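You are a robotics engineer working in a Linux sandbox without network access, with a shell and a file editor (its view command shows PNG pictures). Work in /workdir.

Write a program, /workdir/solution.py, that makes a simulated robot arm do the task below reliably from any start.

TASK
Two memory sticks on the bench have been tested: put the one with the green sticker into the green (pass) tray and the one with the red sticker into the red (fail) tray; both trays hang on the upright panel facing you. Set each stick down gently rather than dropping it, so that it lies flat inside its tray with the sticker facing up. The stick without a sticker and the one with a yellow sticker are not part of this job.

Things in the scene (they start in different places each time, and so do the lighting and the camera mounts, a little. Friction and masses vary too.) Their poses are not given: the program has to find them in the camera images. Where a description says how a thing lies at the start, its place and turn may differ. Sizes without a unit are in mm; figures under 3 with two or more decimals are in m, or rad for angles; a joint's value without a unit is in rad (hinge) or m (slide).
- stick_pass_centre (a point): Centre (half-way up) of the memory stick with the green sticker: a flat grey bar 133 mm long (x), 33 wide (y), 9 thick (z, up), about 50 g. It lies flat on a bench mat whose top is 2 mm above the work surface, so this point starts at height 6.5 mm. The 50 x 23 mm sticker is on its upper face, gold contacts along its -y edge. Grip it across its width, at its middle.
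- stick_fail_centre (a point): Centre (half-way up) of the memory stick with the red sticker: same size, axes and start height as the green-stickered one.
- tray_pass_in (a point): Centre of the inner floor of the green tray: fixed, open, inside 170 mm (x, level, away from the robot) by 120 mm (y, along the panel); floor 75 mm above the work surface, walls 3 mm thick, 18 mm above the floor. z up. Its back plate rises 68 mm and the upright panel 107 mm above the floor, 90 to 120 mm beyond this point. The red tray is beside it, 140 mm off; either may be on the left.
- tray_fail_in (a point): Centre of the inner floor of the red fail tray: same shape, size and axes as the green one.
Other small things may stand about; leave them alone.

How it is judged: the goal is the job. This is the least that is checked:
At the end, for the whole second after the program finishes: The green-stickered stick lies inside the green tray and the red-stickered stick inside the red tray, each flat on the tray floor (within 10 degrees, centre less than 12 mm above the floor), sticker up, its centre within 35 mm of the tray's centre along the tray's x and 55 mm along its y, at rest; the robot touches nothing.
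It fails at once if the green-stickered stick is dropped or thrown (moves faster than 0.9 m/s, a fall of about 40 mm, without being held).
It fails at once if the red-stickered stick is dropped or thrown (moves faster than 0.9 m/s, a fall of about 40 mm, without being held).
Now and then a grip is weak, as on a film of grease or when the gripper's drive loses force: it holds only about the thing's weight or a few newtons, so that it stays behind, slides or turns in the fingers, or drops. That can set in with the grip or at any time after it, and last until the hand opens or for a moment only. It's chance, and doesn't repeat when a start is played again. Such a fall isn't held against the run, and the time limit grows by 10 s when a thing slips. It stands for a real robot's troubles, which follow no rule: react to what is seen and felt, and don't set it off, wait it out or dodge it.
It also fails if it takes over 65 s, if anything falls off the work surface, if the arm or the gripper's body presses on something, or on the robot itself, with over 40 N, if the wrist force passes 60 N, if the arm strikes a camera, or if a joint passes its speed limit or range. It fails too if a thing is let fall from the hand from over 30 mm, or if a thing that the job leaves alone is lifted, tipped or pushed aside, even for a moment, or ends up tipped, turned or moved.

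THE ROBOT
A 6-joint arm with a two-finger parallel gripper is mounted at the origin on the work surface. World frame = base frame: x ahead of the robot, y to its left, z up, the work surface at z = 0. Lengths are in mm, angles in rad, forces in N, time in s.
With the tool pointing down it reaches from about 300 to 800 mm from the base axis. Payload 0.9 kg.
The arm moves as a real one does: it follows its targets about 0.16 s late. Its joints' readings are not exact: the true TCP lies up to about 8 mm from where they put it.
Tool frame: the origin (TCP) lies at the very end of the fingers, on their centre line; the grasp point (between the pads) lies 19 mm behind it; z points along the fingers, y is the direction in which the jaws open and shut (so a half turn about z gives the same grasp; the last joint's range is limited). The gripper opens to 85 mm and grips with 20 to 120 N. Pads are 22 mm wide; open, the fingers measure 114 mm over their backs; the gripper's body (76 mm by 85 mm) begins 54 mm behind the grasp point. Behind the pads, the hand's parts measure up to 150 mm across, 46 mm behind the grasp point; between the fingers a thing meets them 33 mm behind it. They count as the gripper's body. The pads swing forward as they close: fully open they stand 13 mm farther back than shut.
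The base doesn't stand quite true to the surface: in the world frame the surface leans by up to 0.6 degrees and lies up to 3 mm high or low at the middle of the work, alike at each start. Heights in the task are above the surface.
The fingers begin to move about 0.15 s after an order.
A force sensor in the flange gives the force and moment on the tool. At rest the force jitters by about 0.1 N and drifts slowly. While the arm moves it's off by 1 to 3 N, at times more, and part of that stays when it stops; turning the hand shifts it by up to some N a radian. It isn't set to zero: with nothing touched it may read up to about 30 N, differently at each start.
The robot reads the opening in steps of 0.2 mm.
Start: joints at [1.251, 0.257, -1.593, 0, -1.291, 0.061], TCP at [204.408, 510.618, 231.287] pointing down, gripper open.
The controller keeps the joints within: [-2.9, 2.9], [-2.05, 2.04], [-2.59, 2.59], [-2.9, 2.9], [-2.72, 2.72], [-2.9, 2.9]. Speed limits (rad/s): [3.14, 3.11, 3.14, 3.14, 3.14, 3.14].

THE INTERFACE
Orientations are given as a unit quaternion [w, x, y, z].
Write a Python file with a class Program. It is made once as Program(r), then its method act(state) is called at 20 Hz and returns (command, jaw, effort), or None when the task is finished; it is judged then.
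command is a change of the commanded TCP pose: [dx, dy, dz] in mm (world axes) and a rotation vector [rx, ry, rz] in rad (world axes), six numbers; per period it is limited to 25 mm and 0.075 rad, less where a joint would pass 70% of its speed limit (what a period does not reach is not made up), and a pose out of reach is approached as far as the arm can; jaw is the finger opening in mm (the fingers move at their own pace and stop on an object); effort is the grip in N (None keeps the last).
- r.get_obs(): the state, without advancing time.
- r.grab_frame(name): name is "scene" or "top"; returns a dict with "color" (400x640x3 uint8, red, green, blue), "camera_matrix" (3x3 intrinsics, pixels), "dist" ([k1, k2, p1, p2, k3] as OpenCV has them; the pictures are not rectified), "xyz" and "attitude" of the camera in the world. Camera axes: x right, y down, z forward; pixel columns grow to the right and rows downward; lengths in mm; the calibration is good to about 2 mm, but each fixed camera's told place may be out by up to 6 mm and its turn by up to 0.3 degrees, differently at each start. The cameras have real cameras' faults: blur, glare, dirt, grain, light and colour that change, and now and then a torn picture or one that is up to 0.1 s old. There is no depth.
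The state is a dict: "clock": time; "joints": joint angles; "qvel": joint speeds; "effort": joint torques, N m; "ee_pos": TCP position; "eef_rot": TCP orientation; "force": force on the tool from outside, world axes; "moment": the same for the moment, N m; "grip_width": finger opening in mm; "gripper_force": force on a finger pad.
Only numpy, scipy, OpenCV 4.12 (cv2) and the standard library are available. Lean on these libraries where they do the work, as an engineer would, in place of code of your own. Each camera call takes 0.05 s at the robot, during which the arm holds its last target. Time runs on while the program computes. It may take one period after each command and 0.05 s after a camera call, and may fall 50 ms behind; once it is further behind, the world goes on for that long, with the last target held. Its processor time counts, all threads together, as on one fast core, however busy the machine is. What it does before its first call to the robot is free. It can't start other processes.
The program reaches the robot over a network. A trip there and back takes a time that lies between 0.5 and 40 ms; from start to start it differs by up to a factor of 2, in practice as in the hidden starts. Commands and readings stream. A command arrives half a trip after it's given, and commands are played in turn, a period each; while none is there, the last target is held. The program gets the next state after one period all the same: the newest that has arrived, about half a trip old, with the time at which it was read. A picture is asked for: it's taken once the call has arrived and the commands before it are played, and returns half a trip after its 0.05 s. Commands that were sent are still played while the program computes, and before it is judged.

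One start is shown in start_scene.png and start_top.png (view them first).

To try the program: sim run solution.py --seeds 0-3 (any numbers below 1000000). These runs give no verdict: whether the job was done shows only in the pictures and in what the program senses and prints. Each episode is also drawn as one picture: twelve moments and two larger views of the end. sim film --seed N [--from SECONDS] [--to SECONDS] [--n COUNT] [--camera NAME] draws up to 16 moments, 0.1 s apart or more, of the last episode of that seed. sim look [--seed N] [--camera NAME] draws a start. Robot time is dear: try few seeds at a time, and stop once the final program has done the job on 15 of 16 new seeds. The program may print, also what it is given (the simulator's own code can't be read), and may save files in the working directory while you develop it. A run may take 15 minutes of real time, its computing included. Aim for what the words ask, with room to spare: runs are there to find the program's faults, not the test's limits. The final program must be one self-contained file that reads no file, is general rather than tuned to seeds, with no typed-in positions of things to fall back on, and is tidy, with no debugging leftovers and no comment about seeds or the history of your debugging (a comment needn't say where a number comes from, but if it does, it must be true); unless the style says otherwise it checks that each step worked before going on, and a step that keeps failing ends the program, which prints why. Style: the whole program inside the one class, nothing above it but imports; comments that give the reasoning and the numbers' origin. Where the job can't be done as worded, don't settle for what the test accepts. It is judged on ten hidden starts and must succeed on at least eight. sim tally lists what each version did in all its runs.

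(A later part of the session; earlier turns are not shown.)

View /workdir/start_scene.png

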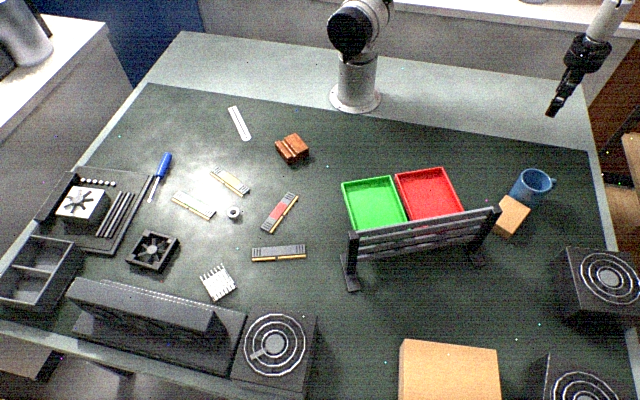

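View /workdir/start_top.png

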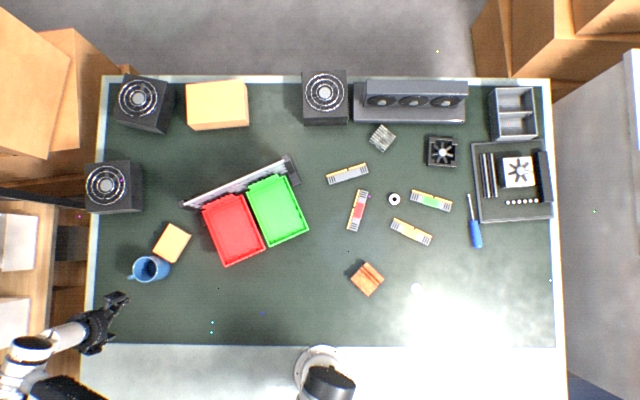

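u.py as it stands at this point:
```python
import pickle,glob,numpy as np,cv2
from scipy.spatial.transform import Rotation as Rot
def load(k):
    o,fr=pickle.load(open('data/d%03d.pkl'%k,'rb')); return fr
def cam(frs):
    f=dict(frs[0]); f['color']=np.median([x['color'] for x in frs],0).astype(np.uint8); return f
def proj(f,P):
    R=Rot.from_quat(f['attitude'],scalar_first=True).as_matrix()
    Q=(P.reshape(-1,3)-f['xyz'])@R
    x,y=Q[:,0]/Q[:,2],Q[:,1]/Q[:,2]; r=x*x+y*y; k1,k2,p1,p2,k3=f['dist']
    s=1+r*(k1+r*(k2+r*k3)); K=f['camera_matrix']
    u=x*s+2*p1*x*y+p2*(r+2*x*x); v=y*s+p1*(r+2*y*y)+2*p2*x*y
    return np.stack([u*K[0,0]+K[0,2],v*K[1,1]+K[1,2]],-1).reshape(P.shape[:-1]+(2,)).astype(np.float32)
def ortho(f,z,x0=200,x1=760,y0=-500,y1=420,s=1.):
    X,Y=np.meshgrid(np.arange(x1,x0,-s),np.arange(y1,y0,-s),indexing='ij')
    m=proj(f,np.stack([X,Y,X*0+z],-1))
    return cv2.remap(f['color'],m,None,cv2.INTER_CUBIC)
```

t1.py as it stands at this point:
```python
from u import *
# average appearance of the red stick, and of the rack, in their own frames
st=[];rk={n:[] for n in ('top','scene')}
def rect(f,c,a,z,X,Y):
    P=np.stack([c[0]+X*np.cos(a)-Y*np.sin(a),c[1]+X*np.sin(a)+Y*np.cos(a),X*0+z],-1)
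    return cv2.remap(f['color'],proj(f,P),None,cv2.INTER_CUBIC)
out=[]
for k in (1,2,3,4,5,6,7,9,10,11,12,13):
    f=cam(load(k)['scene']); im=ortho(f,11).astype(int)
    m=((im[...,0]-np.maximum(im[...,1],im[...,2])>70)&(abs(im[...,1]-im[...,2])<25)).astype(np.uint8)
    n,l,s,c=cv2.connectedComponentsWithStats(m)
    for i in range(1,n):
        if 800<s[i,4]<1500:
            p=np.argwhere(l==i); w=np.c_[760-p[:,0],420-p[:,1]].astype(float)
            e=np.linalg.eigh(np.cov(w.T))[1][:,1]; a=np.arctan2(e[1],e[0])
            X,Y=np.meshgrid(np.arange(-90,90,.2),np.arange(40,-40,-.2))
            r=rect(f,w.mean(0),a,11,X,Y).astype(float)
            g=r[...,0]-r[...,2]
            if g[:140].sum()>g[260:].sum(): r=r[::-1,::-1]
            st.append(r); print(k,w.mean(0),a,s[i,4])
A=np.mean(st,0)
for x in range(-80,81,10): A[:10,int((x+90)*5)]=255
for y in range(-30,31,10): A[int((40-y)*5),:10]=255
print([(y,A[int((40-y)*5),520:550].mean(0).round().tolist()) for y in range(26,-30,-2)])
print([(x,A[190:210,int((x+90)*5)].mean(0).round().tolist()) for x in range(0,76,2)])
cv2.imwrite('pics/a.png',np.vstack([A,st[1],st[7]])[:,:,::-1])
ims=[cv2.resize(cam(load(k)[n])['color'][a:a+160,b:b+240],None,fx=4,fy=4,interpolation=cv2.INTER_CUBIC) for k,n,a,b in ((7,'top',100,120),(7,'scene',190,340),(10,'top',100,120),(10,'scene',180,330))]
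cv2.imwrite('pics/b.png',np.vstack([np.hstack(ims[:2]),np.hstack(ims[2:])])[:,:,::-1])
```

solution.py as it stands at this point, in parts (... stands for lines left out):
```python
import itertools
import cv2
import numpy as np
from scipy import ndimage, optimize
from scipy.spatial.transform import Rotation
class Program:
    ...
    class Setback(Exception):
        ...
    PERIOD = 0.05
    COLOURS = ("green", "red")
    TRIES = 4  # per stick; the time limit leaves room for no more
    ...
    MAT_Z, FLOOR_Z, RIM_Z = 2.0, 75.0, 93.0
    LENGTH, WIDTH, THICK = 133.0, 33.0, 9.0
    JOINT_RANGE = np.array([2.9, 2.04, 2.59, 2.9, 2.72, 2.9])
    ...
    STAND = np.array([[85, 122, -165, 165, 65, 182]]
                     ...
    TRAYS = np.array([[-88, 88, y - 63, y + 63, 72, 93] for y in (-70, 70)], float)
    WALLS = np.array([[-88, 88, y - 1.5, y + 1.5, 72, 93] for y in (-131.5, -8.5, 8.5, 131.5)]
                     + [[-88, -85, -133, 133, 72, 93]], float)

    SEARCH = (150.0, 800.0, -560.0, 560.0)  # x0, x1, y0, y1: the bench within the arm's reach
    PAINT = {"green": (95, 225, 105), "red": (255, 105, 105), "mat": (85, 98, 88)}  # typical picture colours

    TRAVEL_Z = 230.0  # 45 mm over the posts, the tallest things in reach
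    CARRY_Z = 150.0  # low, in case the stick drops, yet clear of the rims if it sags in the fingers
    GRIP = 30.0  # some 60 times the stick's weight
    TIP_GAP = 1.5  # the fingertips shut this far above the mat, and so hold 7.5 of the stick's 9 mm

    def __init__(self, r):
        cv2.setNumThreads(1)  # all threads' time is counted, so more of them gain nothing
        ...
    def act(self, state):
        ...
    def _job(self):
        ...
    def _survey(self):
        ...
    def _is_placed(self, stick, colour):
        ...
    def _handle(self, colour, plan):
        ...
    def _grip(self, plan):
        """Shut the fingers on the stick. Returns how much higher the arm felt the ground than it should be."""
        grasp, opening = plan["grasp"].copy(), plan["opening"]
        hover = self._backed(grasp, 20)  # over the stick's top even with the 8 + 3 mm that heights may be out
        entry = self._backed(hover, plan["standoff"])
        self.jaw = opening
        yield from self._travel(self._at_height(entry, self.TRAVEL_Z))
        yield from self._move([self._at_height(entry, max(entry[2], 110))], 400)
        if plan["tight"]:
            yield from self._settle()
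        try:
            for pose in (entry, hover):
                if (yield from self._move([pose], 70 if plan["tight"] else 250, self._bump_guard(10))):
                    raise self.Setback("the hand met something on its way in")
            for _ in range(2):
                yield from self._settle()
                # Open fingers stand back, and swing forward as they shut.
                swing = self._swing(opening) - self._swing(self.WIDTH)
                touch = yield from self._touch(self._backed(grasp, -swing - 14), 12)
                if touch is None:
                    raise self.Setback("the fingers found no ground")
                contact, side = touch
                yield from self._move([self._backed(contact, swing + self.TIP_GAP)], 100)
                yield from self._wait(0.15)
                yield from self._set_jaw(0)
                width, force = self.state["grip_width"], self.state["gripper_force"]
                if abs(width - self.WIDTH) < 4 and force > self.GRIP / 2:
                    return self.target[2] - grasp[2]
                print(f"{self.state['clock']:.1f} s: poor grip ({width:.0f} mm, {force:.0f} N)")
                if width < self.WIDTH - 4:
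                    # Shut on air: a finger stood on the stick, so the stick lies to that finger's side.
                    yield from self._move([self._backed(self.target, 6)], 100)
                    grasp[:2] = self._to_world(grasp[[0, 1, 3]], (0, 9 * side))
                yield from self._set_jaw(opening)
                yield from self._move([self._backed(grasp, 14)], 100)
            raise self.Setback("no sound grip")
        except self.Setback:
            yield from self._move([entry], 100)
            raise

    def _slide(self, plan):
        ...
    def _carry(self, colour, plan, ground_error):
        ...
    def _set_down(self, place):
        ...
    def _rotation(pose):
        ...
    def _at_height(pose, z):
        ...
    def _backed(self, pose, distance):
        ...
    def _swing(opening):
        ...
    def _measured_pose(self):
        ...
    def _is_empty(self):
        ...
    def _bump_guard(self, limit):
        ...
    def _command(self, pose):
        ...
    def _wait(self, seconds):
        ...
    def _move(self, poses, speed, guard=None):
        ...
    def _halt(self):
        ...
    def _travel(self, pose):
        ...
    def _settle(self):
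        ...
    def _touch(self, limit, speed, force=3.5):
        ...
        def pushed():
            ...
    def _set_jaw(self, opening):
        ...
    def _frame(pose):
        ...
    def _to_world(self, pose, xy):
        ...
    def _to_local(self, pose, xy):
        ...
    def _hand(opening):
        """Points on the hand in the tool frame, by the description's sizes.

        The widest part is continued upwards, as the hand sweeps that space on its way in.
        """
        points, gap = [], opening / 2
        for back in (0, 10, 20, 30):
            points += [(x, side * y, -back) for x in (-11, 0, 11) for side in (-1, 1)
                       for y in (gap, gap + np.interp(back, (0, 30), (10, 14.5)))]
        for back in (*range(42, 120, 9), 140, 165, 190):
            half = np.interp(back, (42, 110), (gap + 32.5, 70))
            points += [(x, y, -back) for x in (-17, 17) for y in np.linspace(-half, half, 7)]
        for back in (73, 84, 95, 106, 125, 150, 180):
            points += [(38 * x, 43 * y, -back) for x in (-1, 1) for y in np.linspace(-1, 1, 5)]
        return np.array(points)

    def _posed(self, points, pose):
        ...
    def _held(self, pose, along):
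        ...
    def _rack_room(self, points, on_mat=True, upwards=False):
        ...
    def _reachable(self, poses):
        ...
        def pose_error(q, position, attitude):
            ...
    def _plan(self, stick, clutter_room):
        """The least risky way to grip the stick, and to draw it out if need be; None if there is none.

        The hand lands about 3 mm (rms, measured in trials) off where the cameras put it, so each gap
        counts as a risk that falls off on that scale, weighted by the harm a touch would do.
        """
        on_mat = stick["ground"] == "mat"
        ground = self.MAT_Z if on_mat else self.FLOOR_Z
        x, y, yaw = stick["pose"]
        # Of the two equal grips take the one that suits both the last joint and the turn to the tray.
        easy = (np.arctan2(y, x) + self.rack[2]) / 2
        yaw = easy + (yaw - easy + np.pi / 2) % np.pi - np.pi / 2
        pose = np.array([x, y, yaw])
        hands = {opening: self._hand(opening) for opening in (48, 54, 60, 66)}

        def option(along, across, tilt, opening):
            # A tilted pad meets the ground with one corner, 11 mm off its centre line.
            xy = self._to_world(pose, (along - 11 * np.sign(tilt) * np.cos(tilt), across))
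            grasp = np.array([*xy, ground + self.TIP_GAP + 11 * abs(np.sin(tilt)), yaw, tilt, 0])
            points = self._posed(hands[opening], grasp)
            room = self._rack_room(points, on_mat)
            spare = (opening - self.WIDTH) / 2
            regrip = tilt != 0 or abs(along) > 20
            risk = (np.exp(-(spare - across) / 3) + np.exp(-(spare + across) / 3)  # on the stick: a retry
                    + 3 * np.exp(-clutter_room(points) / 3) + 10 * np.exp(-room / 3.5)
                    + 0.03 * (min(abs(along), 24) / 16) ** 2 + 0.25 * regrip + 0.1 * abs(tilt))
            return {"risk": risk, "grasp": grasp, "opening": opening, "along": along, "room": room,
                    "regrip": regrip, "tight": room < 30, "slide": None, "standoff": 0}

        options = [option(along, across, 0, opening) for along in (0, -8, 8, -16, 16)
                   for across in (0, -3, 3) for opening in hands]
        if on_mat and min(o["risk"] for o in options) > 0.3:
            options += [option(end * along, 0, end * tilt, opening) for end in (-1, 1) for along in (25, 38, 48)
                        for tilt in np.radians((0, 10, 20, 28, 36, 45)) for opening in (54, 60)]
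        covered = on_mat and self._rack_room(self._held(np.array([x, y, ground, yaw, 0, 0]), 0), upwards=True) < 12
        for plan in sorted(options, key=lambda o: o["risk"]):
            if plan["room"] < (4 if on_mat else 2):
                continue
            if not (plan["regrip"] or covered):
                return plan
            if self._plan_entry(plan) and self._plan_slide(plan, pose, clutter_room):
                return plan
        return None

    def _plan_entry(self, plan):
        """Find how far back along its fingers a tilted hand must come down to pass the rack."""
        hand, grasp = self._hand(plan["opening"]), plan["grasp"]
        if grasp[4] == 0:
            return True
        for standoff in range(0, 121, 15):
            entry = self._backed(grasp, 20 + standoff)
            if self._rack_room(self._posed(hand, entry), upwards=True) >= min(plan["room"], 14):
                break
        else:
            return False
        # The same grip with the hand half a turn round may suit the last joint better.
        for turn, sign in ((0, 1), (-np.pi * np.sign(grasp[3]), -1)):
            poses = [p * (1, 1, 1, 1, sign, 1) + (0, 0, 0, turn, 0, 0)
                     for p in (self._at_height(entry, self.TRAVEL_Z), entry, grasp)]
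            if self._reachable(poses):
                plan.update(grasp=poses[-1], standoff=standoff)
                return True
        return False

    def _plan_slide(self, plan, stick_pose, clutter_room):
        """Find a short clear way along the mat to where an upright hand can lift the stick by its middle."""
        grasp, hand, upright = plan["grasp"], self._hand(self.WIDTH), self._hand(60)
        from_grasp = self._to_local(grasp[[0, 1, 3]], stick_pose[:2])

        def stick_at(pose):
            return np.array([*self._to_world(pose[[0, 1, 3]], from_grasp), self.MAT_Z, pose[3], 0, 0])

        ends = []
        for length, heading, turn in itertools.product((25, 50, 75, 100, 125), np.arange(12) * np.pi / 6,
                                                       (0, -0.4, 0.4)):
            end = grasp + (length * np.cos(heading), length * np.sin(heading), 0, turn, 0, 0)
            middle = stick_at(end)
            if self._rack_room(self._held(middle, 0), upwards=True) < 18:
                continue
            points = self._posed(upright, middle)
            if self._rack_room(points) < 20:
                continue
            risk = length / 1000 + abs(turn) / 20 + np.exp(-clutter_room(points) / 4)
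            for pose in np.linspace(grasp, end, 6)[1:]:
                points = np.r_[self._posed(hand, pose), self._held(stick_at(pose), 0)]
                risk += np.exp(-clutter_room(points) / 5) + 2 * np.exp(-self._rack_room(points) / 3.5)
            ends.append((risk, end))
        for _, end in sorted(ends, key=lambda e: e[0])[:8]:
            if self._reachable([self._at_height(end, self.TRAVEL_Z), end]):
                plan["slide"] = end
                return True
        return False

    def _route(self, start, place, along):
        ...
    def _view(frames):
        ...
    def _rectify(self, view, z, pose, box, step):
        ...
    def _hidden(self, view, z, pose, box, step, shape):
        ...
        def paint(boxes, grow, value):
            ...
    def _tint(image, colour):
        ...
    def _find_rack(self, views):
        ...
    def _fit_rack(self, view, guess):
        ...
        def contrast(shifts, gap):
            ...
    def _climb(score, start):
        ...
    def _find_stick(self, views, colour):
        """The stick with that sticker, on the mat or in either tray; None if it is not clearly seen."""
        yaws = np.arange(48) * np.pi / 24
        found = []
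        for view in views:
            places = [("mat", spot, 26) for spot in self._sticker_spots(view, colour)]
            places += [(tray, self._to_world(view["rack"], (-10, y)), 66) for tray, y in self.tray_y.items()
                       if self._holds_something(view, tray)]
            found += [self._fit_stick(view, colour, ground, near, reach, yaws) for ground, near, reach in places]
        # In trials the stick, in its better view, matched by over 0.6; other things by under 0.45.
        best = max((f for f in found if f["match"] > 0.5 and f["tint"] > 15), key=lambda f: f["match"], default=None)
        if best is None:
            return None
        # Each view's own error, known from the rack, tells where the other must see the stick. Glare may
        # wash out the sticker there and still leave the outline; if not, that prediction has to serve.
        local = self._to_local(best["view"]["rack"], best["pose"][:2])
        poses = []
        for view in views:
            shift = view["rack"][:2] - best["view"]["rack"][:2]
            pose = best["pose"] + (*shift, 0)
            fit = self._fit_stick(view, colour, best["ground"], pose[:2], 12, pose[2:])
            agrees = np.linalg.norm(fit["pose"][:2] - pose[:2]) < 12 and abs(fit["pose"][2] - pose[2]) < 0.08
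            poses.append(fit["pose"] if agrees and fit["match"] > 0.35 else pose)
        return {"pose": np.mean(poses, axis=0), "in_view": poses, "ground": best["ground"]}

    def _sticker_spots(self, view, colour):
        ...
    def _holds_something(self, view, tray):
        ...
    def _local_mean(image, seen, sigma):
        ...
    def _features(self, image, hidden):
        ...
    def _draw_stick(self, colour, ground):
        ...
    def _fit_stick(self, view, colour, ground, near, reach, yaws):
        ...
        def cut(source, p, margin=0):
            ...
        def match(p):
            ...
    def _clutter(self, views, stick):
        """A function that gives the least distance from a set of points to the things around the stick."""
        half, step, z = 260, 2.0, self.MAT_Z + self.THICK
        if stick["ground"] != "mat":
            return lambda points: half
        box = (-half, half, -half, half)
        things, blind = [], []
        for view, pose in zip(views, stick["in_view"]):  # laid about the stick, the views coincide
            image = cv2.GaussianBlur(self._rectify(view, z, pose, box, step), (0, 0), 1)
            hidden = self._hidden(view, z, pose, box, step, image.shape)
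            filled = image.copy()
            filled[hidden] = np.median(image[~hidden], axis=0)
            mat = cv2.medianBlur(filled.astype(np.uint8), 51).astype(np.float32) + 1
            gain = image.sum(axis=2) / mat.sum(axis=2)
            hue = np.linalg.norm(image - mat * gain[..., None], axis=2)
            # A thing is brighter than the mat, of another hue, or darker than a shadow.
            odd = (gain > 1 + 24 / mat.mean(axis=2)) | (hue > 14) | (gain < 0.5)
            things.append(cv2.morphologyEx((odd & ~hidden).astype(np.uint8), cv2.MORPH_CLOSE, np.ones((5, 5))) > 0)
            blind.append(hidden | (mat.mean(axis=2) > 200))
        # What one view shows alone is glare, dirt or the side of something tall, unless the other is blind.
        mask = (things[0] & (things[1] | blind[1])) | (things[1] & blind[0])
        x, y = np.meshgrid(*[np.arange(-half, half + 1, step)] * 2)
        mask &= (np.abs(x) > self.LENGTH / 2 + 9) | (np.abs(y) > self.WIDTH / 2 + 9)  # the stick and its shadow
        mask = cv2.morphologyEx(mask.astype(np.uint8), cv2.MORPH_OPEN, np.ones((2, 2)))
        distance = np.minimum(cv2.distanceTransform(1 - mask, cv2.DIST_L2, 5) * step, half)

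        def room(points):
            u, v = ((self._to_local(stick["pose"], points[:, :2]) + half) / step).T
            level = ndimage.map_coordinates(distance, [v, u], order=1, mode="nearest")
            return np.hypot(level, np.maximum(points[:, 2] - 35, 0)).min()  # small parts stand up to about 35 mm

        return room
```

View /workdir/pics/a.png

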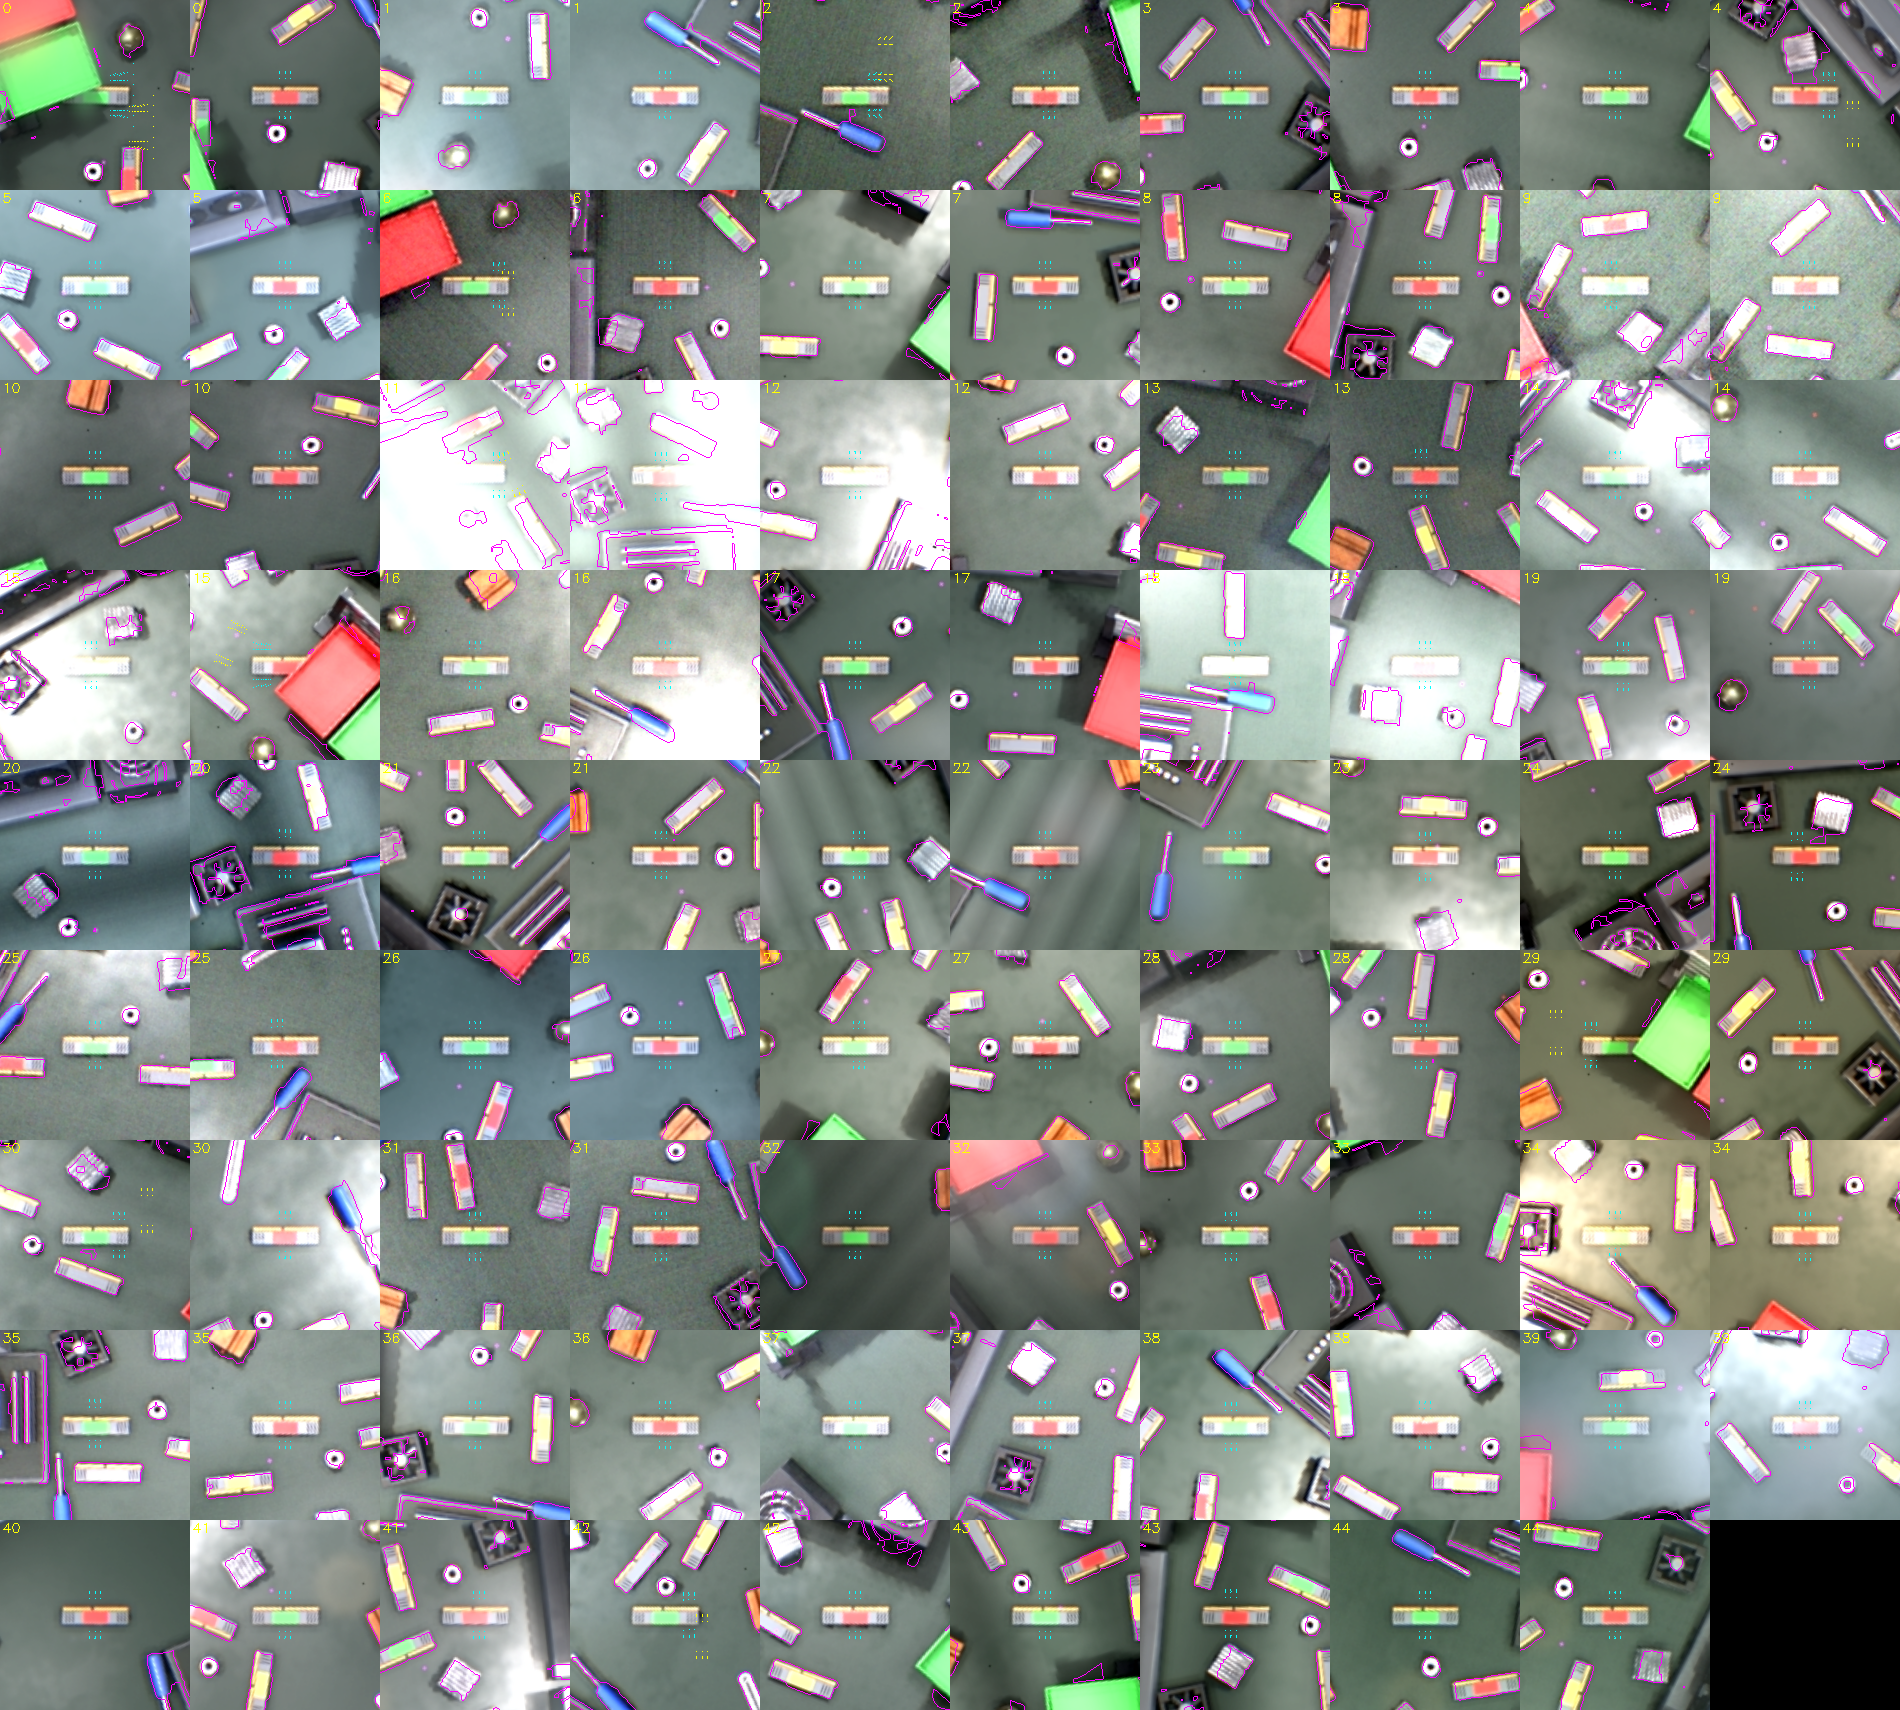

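```bash
cd /workdir; python3 - <<'E'
s=open('solution.py').read()
def rep(a,b):
    global s
    assert s.count(a)==1,(a,s.count(a)); s=s.replace(a,b)
rep('''        mask = cv2.morphologyEx(mask.astype(np.uint8), cv2.MORPH_OPEN, np.ones((2, 2)))
        distance = np.minimum(cv2.distanceTransform(1 - mask, cv2.DIST_L2, 5) * step, half)

        def room(points):
''','''        mask = cv2.erode(mask.astype(np.uint8), np.ones((3, 3)))  # blur makes things look 2 mm larger all round
        _, labels, stats, _ = cv2.connectedComponentsWithStats(mask)
        mask[stats[labels, cv2.CC_STAT_AREA] < 16] = 0  # hot pixels
        distance = np.minimum(cv2.distanceTransform(1 - mask, cv2.DIST_L2, 5) * step, half)

        def room(points, height):
''')
rep("np.maximum(points[:, 2] - 35, 0)).min()  # small parts stand up to about 35 mm","np.maximum(points[:, 2] - height, 0)).min()")
rep("return lambda points: half","return lambda points, height: half")
rep('''"""A function that gives the least distance from a set of points to the things around the stick."""''',
'''"""A function for the least distance from some points to the things around the stick, given their height."""''')
rep("3 * np.exp(-clutter_room(points) / 3) + 10","3 * np.exp(-clutter_room(points, self.TALL if regrip else self.LOW) / 3)\n                    + 10")
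rep("+ 0.25 * regrip + 0.1 * abs(tilt))","+ regrip * (0.5 + abs(along) / 500 + abs(tilt) / 5))")
rep("for across in (0, -3, 3)","for across in (0, -3, 3, -6, 6)")
rep('min(o["risk"] for o in options) > 0.3','min(o["risk"] for o in options) > 0.6')
rep("np.exp(-clutter_room(points) / 4)","np.exp(-clutter_room(points, self.LOW) / 4)")
rep("risk += np.exp(-clutter_room(points) / 5) + 2","risk += np.exp(-clutter_room(points, self.TALL) / 5) + 2")
rep('''    TRAVEL_Z =''','''    # The cameras give the other things' outlines but not their heights. Going by the pictures, the parts among
    # the sticks are LOW at most; a hand that leans or slides reaches farther, to things that are up to TALL.
    LOW, TALL = 35.0, 55.0

    TRAVEL_Z =''')
rep('''        local = self._to_local(best["view"]["rack"], best["pose"][:2])\n''','')
open('solution.py','w').write(s)
E
sed -i 's/room(pts))/room(pts,35))/' t7.py
cat > t8.py <<'E'
import sys
from u import *
from solution import Program
np.set_printoptions(precision=2,suppress=True,linewidth=170)
p=Program(None); fr=load(40)
V=[p._view(fr[n][:3]) for n in ('top','scene')]; p._find_rack(V)
for v,r in zip(V,p.rack_in_view): v['rack']=r
st=p._find_stick(V,'green'); print(st,p.rack_in_view)
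e,sl=p._plan_entry,p._plan_slide
def E(pl): r=e(pl); print('entry',pl['grasp'],pl['room'],pl['risk'],r); return r
def S(*a): r=sl(*a); print('slide',r); return r
p._plan_entry,p._plan_slide=E,S
print(p._plan(st,p._clutter(V,st)))
cv2.imwrite('pics/b.png',np.hstack([ortho(cam(fr[n]),11,250,700,-250,250,.6) for n in fr])[:,:,::-1])
E
OMP_NUM_THREADS=1 python3 t8.py
```

View /workdir/pics/b.png

```text
{'pose': array([481.9 ,  -8.59,   2.92]), 'in_view': [array([478.05, -13.86,   2.92]), array([485.74,  -3.32,   2.92])], 'ground': 'mat'} [array([522.48, 125.35,   0.22]), array([530.27, 135.88,   0.22])]
entry [442.64   0.18  11.28  -0.22  -0.79   0.  ] 21.1190219239042 0.8667568819439262 False
entry [442.64   0.18  11.28  -0.22  -0.79   0.  ] 22.018092267425462 0.8995061133882424 False
entry [452.4   -2.    11.28  -0.22  -0.79   0.  ] 14.622255701260299 0.9761216265043912 False
entry [452.4   -2.    11.28  -0.22  -0.79   0.  ] 15.476957202225645 0.9810777937004148 False
entry [443.74  -0.06   9.97  -0.22  -0.63   0.  ] 13.652526826751533 1.013654730120174 False
entry [443.74  -0.06   9.97  -0.22  -0.63   0.  ] 13.899692534287254 1.0380399335136976 False
entry [465.09  -4.83  11.28  -0.22  -0.79   0.  ] 5.490878722801298 2.87970064186172 False
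entry [465.09  -4.83  11.28  -0.22  -0.79   0.  ] 5.490878722801298 2.9178774156298726 False
entry [453.5   -2.24   9.97  -0.22  -0.63   0.  ] 4.853996546012866 3.289977606486013 False
entry [453.5   -2.24   9.97  -0.22  -0.63   0.  ] 4.853996546012866 3.3281543802541655 False
None
```

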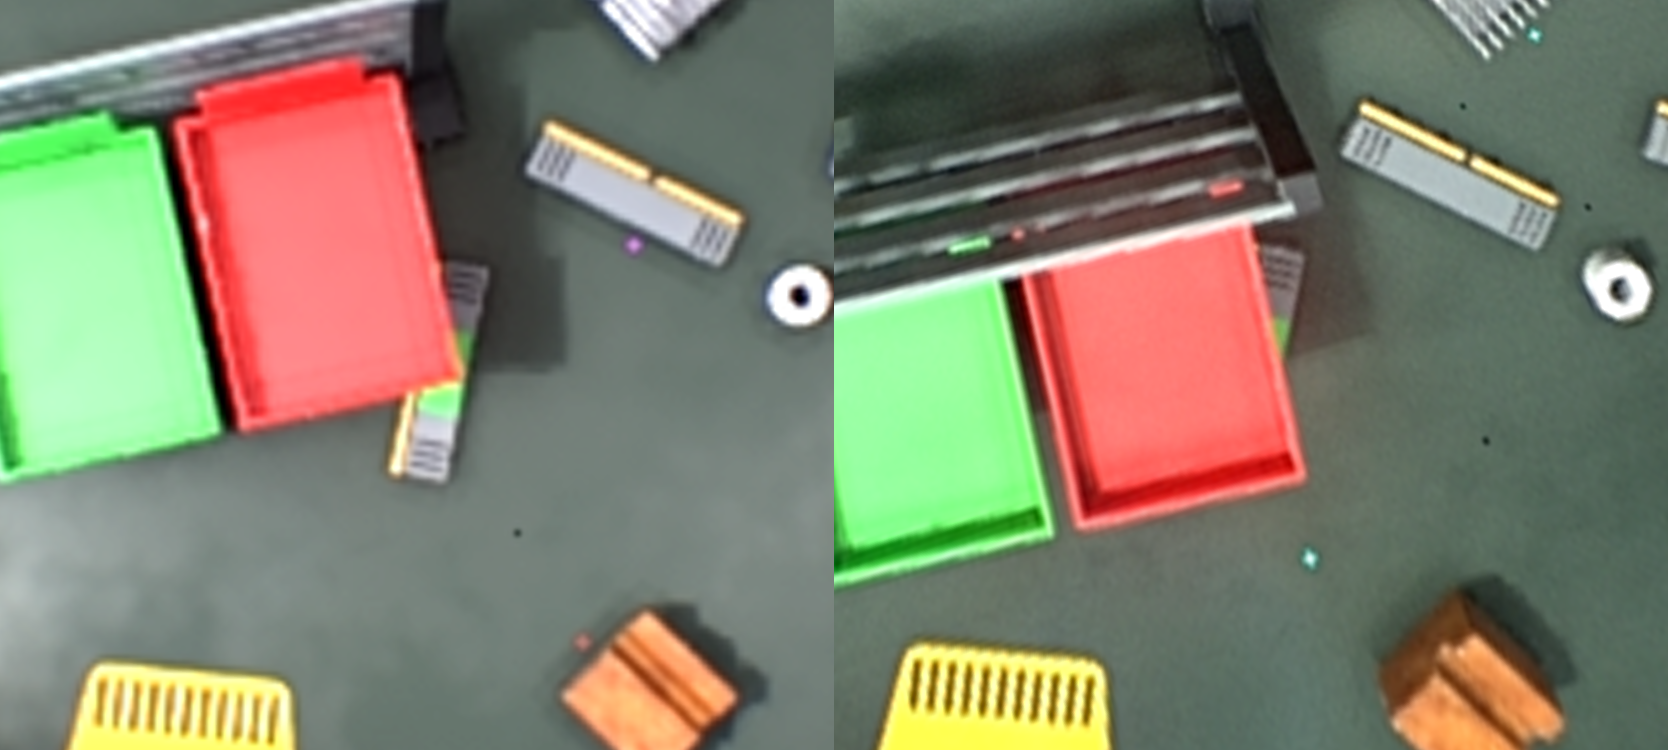

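```bash
cd /workdir; python3 - <<'E'
s=open('solution.py').read()
def rep(a,b):
    global s
    assert s.count(a)==1,(a,s.count(a)); s=s.replace(a,b)
rep('''        for back in (73, 84, 95, 106, 125, 150, 180):
            points += [(38 * x, 43 * y, -back) for x in (-1, 1) for y in np.linspace(-1, 1, 5)]
''','''        for back in (73, 84, 95, 106, 125, 150, 180):  # the body is round; 2 mm are added for its edges
            points += [(40 * np.cos(a), 45 * np.sin(a), -back) for a in np.arange(14) * np.pi / 7]
''')
a=s.index('        hands = {opening:'); b=s.index('        covered = on_mat')
s=s[:a]+'''        hands = {opening: self._hand(opening) for opening in (48, 54, 60, 66, 72)}

        def option(along, across, opening, tilt=0.0, skew=0.0):
            # A tilted pad meets the ground with one corner, 11 mm off its centre line.
            corner = 11 * np.sign(tilt) * np.cos(tilt)
            xy = self._to_world(pose, (along - corner * np.cos(skew), across - corner * np.sin(skew)))
            grasp = np.array([*xy, ground + self.TIP_GAP + 11 * abs(np.sin(tilt)), yaw + skew, tilt, 0])
            points = self._posed(hands[opening], grasp)
            room = self._rack_room(points, on_mat)
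            spare = (opening * np.cos(skew) - 22 * abs(np.sin(skew)) - self.WIDTH) / 2
            regrip = tilt != 0 or abs(along) > 20
            if skew:  # the shutting fingers swing the stick into line with them, which needs room too
                held = self._held(self._at_height(grasp, ground), along - corner)
                points, room = np.r_[points, held], min(room, self._rack_room(held))
            risk = (np.exp(-(spare - across) / 3) + np.exp(-(spare + across) / 3)  # on the stick: only a retry
                    + 3 * np.exp(-clutter_room(points, self.TALL if regrip else self.LOW) / 3)
                    + 10 * np.exp(-room / 3.5) + 0.03 * (min(abs(along), 24) / 16) ** 2
                    + regrip * (0.5 + abs(along) / 500 + abs(tilt) / 5 + abs(skew) / 2))
            return {"risk": risk, "grasp": grasp, "opening": opening, "along": along - corner, "room": room,
                    "regrip": regrip, "tight": room < 30, "slide": None, "standoff": 0}

        options = [option(along, across, opening) for along in (0, -8, 8, -16, 16)
                   for across in (0, -3, 3, -6, 6) for opening in (48, 54, 60, 66)]
        if on_mat and min(o["risk"] for o in options) > 0.6:
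            # No good grip at the middle: try near an end, the hand leaning outwards and perhaps askew.
            options += [option(end * along, 0, opening, end * tilt, skew) for end in (-1, 1) for along in (38, 48)
                        for tilt in np.radians((0, 10, 20, 28, 36, 45))
                        for skew, opening in ((0, 60), (-0.25, 66), (0.25, 66), (-0.45, 72), (0.45, 72))]
'''+s[b:]
rep("self._plan_slide(plan, pose, clutter_room)","self._plan_slide(plan, clutter_room)")
rep("def _plan_slide(self, plan, stick_pose, clutter_room)","def _plan_slide(self, plan, clutter_room)")
rep('''        from_grasp = self._to_local(grasp[[0, 1, 3]], stick_pose[:2])
''','')
rep("self._to_world(pose[[0, 1, 3]], from_grasp)",'self._to_world(pose[[0, 1, 3]], (-plan["along"], 0))')
rep("plan.update(grasp=poses[-1], standoff=standoff)",'plan.update(grasp=poses[-1], along=sign * plan["along"], standoff=standoff)')
rep('''if abs(width - self.WIDTH) < 4 and force > self.GRIP / 2:''','''# A stick that sits askew reads wider; that will do for sliding it, but not for carrying.
                if -4 < width - self.WIDTH < (14 if plan["regrip"] else 4) and force > self.GRIP / 2:''')
open('solution.py','w').write(s)
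E
cat > t9.py <<'E'
import numpy as np,time
from solution import Program
np.set_printoptions(precision=2,suppress=True,linewidth=170)
P=Program(None); D=np.load('poses.npy'); rng=np.random.default_rng(1); res=[]
while len(res)<90:
    P.rack=rack=D[rng.integers(112),1:4]; st=D[rng.integers(112),4:7]+np.r_[rng.normal(0,10,2),rng.uniform(0,6.3)]
    l=np.r_[P._to_local(rack,st[:2]),st[2]-rack[2]]
    if l[1]<-230 or P._rack_room(P._held(np.array([*st[:2],2,st[2],0,0]),0))<8: continue
    t=time.process_time(); pl=P._plan({'pose':st,'ground':'mat'},lambda p,h:200); t=time.process_time()-t
    if pl and pl['slide'] is None: continue
    res.append(pl['room'] if pl else -1)
    if res[-1]<10 or t>1.2: print(l[0].round(),(l[1]+133).round(),np.degrees((l[2]+np.pi/2)%np.pi-np.pi/2).round(),st,pl and (round(pl['room']),pl['grasp']),round(t,2))
res=np.array(res); print((res>0).mean(),(res>10).mean())
E
OMP_NUM_THREADS=1 python3 t9.py; OMP_NUM_THREADS=1 python3 t7.py "range(56)" | grep -E "SLIDE|NONE|risk 0.[1-9]"
```

```text
-20.0 -24.0 -59.0 [529.03  -3.68   2.34] (7, array([559.88, -30.88,  11.28,  -1.26,   0.79,   0.  ])) 0.07
-26.0 -5.0 -52.0 [524.92  -6.99   5.59] (5, array([547.26, -25.63,   9.97,  -0.7 ,   0.63,   0.  ])) 0.07
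15.0 -2.0 84.0 [570.78   2.32   1.69] None 0.03
3.0 -42.0 -55.0 [561.25 -36.89  11.82] (7, array([590.71, -64.28,  11.28,  -0.75,   0.79,   0.  ])) 0.09
-8.0 -51.0 -23.0 [571.87  -4.76   6.17] None 0.03
35.0 -71.0 -11.0 [605.48 -61.09   3.18] (5, array([589.7 , -67.64,   3.5 ,   0.03,   0.  ,   0.  ])) 0.1
2.0 -45.0 -47.0 [555.15 -19.19   2.54] (5, array([589.64, -40.44,  11.28,  -0.85,   0.79,   0.  ])) 0.08
108.0 -83.0 6.0 [642.56 -56.55   6.6 ] None 0.03
12.0 -61.0 -23.0 [580.41 -55.94   6.11] None 0.03
0.9555555555555556 0.9
0 | mat d[-1.  2.] risk 0.79 op 60 al -38 rack 25 cl 22 SLIDE [458.19 -47.92   8.66   0.56  -0.49   0.  ] [-37.5  -64.95   0.     0.     0.     0.  ] so 0 | mat d[-3.  1.] risk 0.10 op 66 al 0 rack 136 cl 10 1.10s
2 | mat d[ 2. -8.] risk 0.16 op 66 al -16 rack 510 cl 10 | mat d[ 4. -3.] risk 0.02 op 66 al -8 rack 87 cl 22 1.06s
4 | mat d[-5.  3.] risk 0.01 op 66 al 0 rack 112 cl 103 | mat d[-6.  4.] risk 0.74 op 60 al 48 rack 262 cl 16 SLIDE [ 712.65 -174.94    3.5     0.69    0.      0.  ] [ 0. 75.  0.  0.  0.  0.] so 0 0.95s
11 | mat d[0. 0.] risk 0.18 op 66 al 16 rack 197 cl 9 | mat d[ -5. -10.] risk 0.04 op 66 al 8 rack 280 cl 16 0.80s
15 | mat d[ 4. -7.] risk 0.02 op 66 al 8 rack 198 cl 19 | mat d[ 3. -4.] risk 0.80 op 60 al -37 rack 20 cl 22 SLIDE [522.54 -42.94   7.26   1.03  -0.35   0.  ] [ 37.5  -64.95   0.     0.4    0.     0.  ] so 0 0.72s
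18 | mat d[5. 1.] risk 0.18 op 54 al 0 rack 388 cl 10 | mat d[4. 2.] risk 0.01 op 66 al 0 rack 96 cl 37 0.98s
21 | mat d[-1.  2.] risk 0.02 op 66 al -8 rack 411 cl 19 | mat d[-0.  1.] risk 0.10 op 66 al -16 rack 238 cl 12 0.69s
28 | mat d[ 1. -3.] risk 0.01 op 66 al 0 rack 141 cl 31 | mat d[ 4. -5.] risk 0.10 op 66 al 0 rack 297 cl 10 0.75s
29 | mat d[2. 5.] risk 0.35 op 66 al -16 rack 12 cl 68 SLIDE [446.19 -34.96   3.5    1.24   0.     0.  ] [  0. -75.   0.   0.   0.   0.] so 0 | mat d[3. 4.] risk 0.01 op 66 al 0 rack 272 cl 64 0.76s
30 | mat d[2. 0.] risk 0.18 op 66 al 16 rack 160 cl 9 | mat d[ 6. -2.] risk 0.01 op 66 al 0 rack 394 cl 71 0.63s
31 | mat d[-0.  3.] risk 0.10 op 66 al 0 rack 203 cl 10 | mat d[-2.  2.] risk 0.03 op 66 al -8 rack 343 cl 16 0.70s
40 | mat d[ 0. -0.] risk 2.44 op 66 al -37 rack 7 cl 99 SLIDE [445.38   2.19   7.26   0.03  -0.35   0.  ] [-50.  -86.6   0.    0.    0.    0. ] so 0 | mat d[-2. -0.] risk 0.01 op 66 al 0 rack 341 cl 90 0.88s
42 | mat d[ 1. -2.] risk 0.46 op 54 al -16 rack 319 cl 8 | mat d[-0. -1.] risk 0.01 op 66 al 0 rack 104 cl 70 0.77s
51 | mat d[-1. -2.] risk 0.01 op 66 al 0 rack 193 cl 54 | mat d[-1. -2.] risk 0.69 op 60 al 48 rack 373 cl 21 SLIDE [ 493.99 -275.7     3.5     1.29    0.      0.  ] [50.  0.  0.  0.  0.  0.] so 0 1.02s
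52 | mat d[-0. -1.] risk 0.01 op 66 al 0 rack 181 cl 20 | mat d[ 3. -3.] risk 0.13 op 66 al 8 rack 387 cl 11 0.66s
55 | mat d[-3.  2.] risk 0.82 op 60 al -39 rack 410 cl 18 SLIDE [ 363.88 -259.5     9.97    0.66   -0.63    0.  ] [  0.  100.    0.   -0.4   0.    0. ] so 0 | mat d[-4.  2.] risk 1.52 op 60 al -40 rack 435 cl 4 SLIDE [ 434.13 -306.68   11.28    0.83   -0.79    0.  ] [ 21.65 -12.5    0.     0.     0.     0.  ] so 0 1.16s
```

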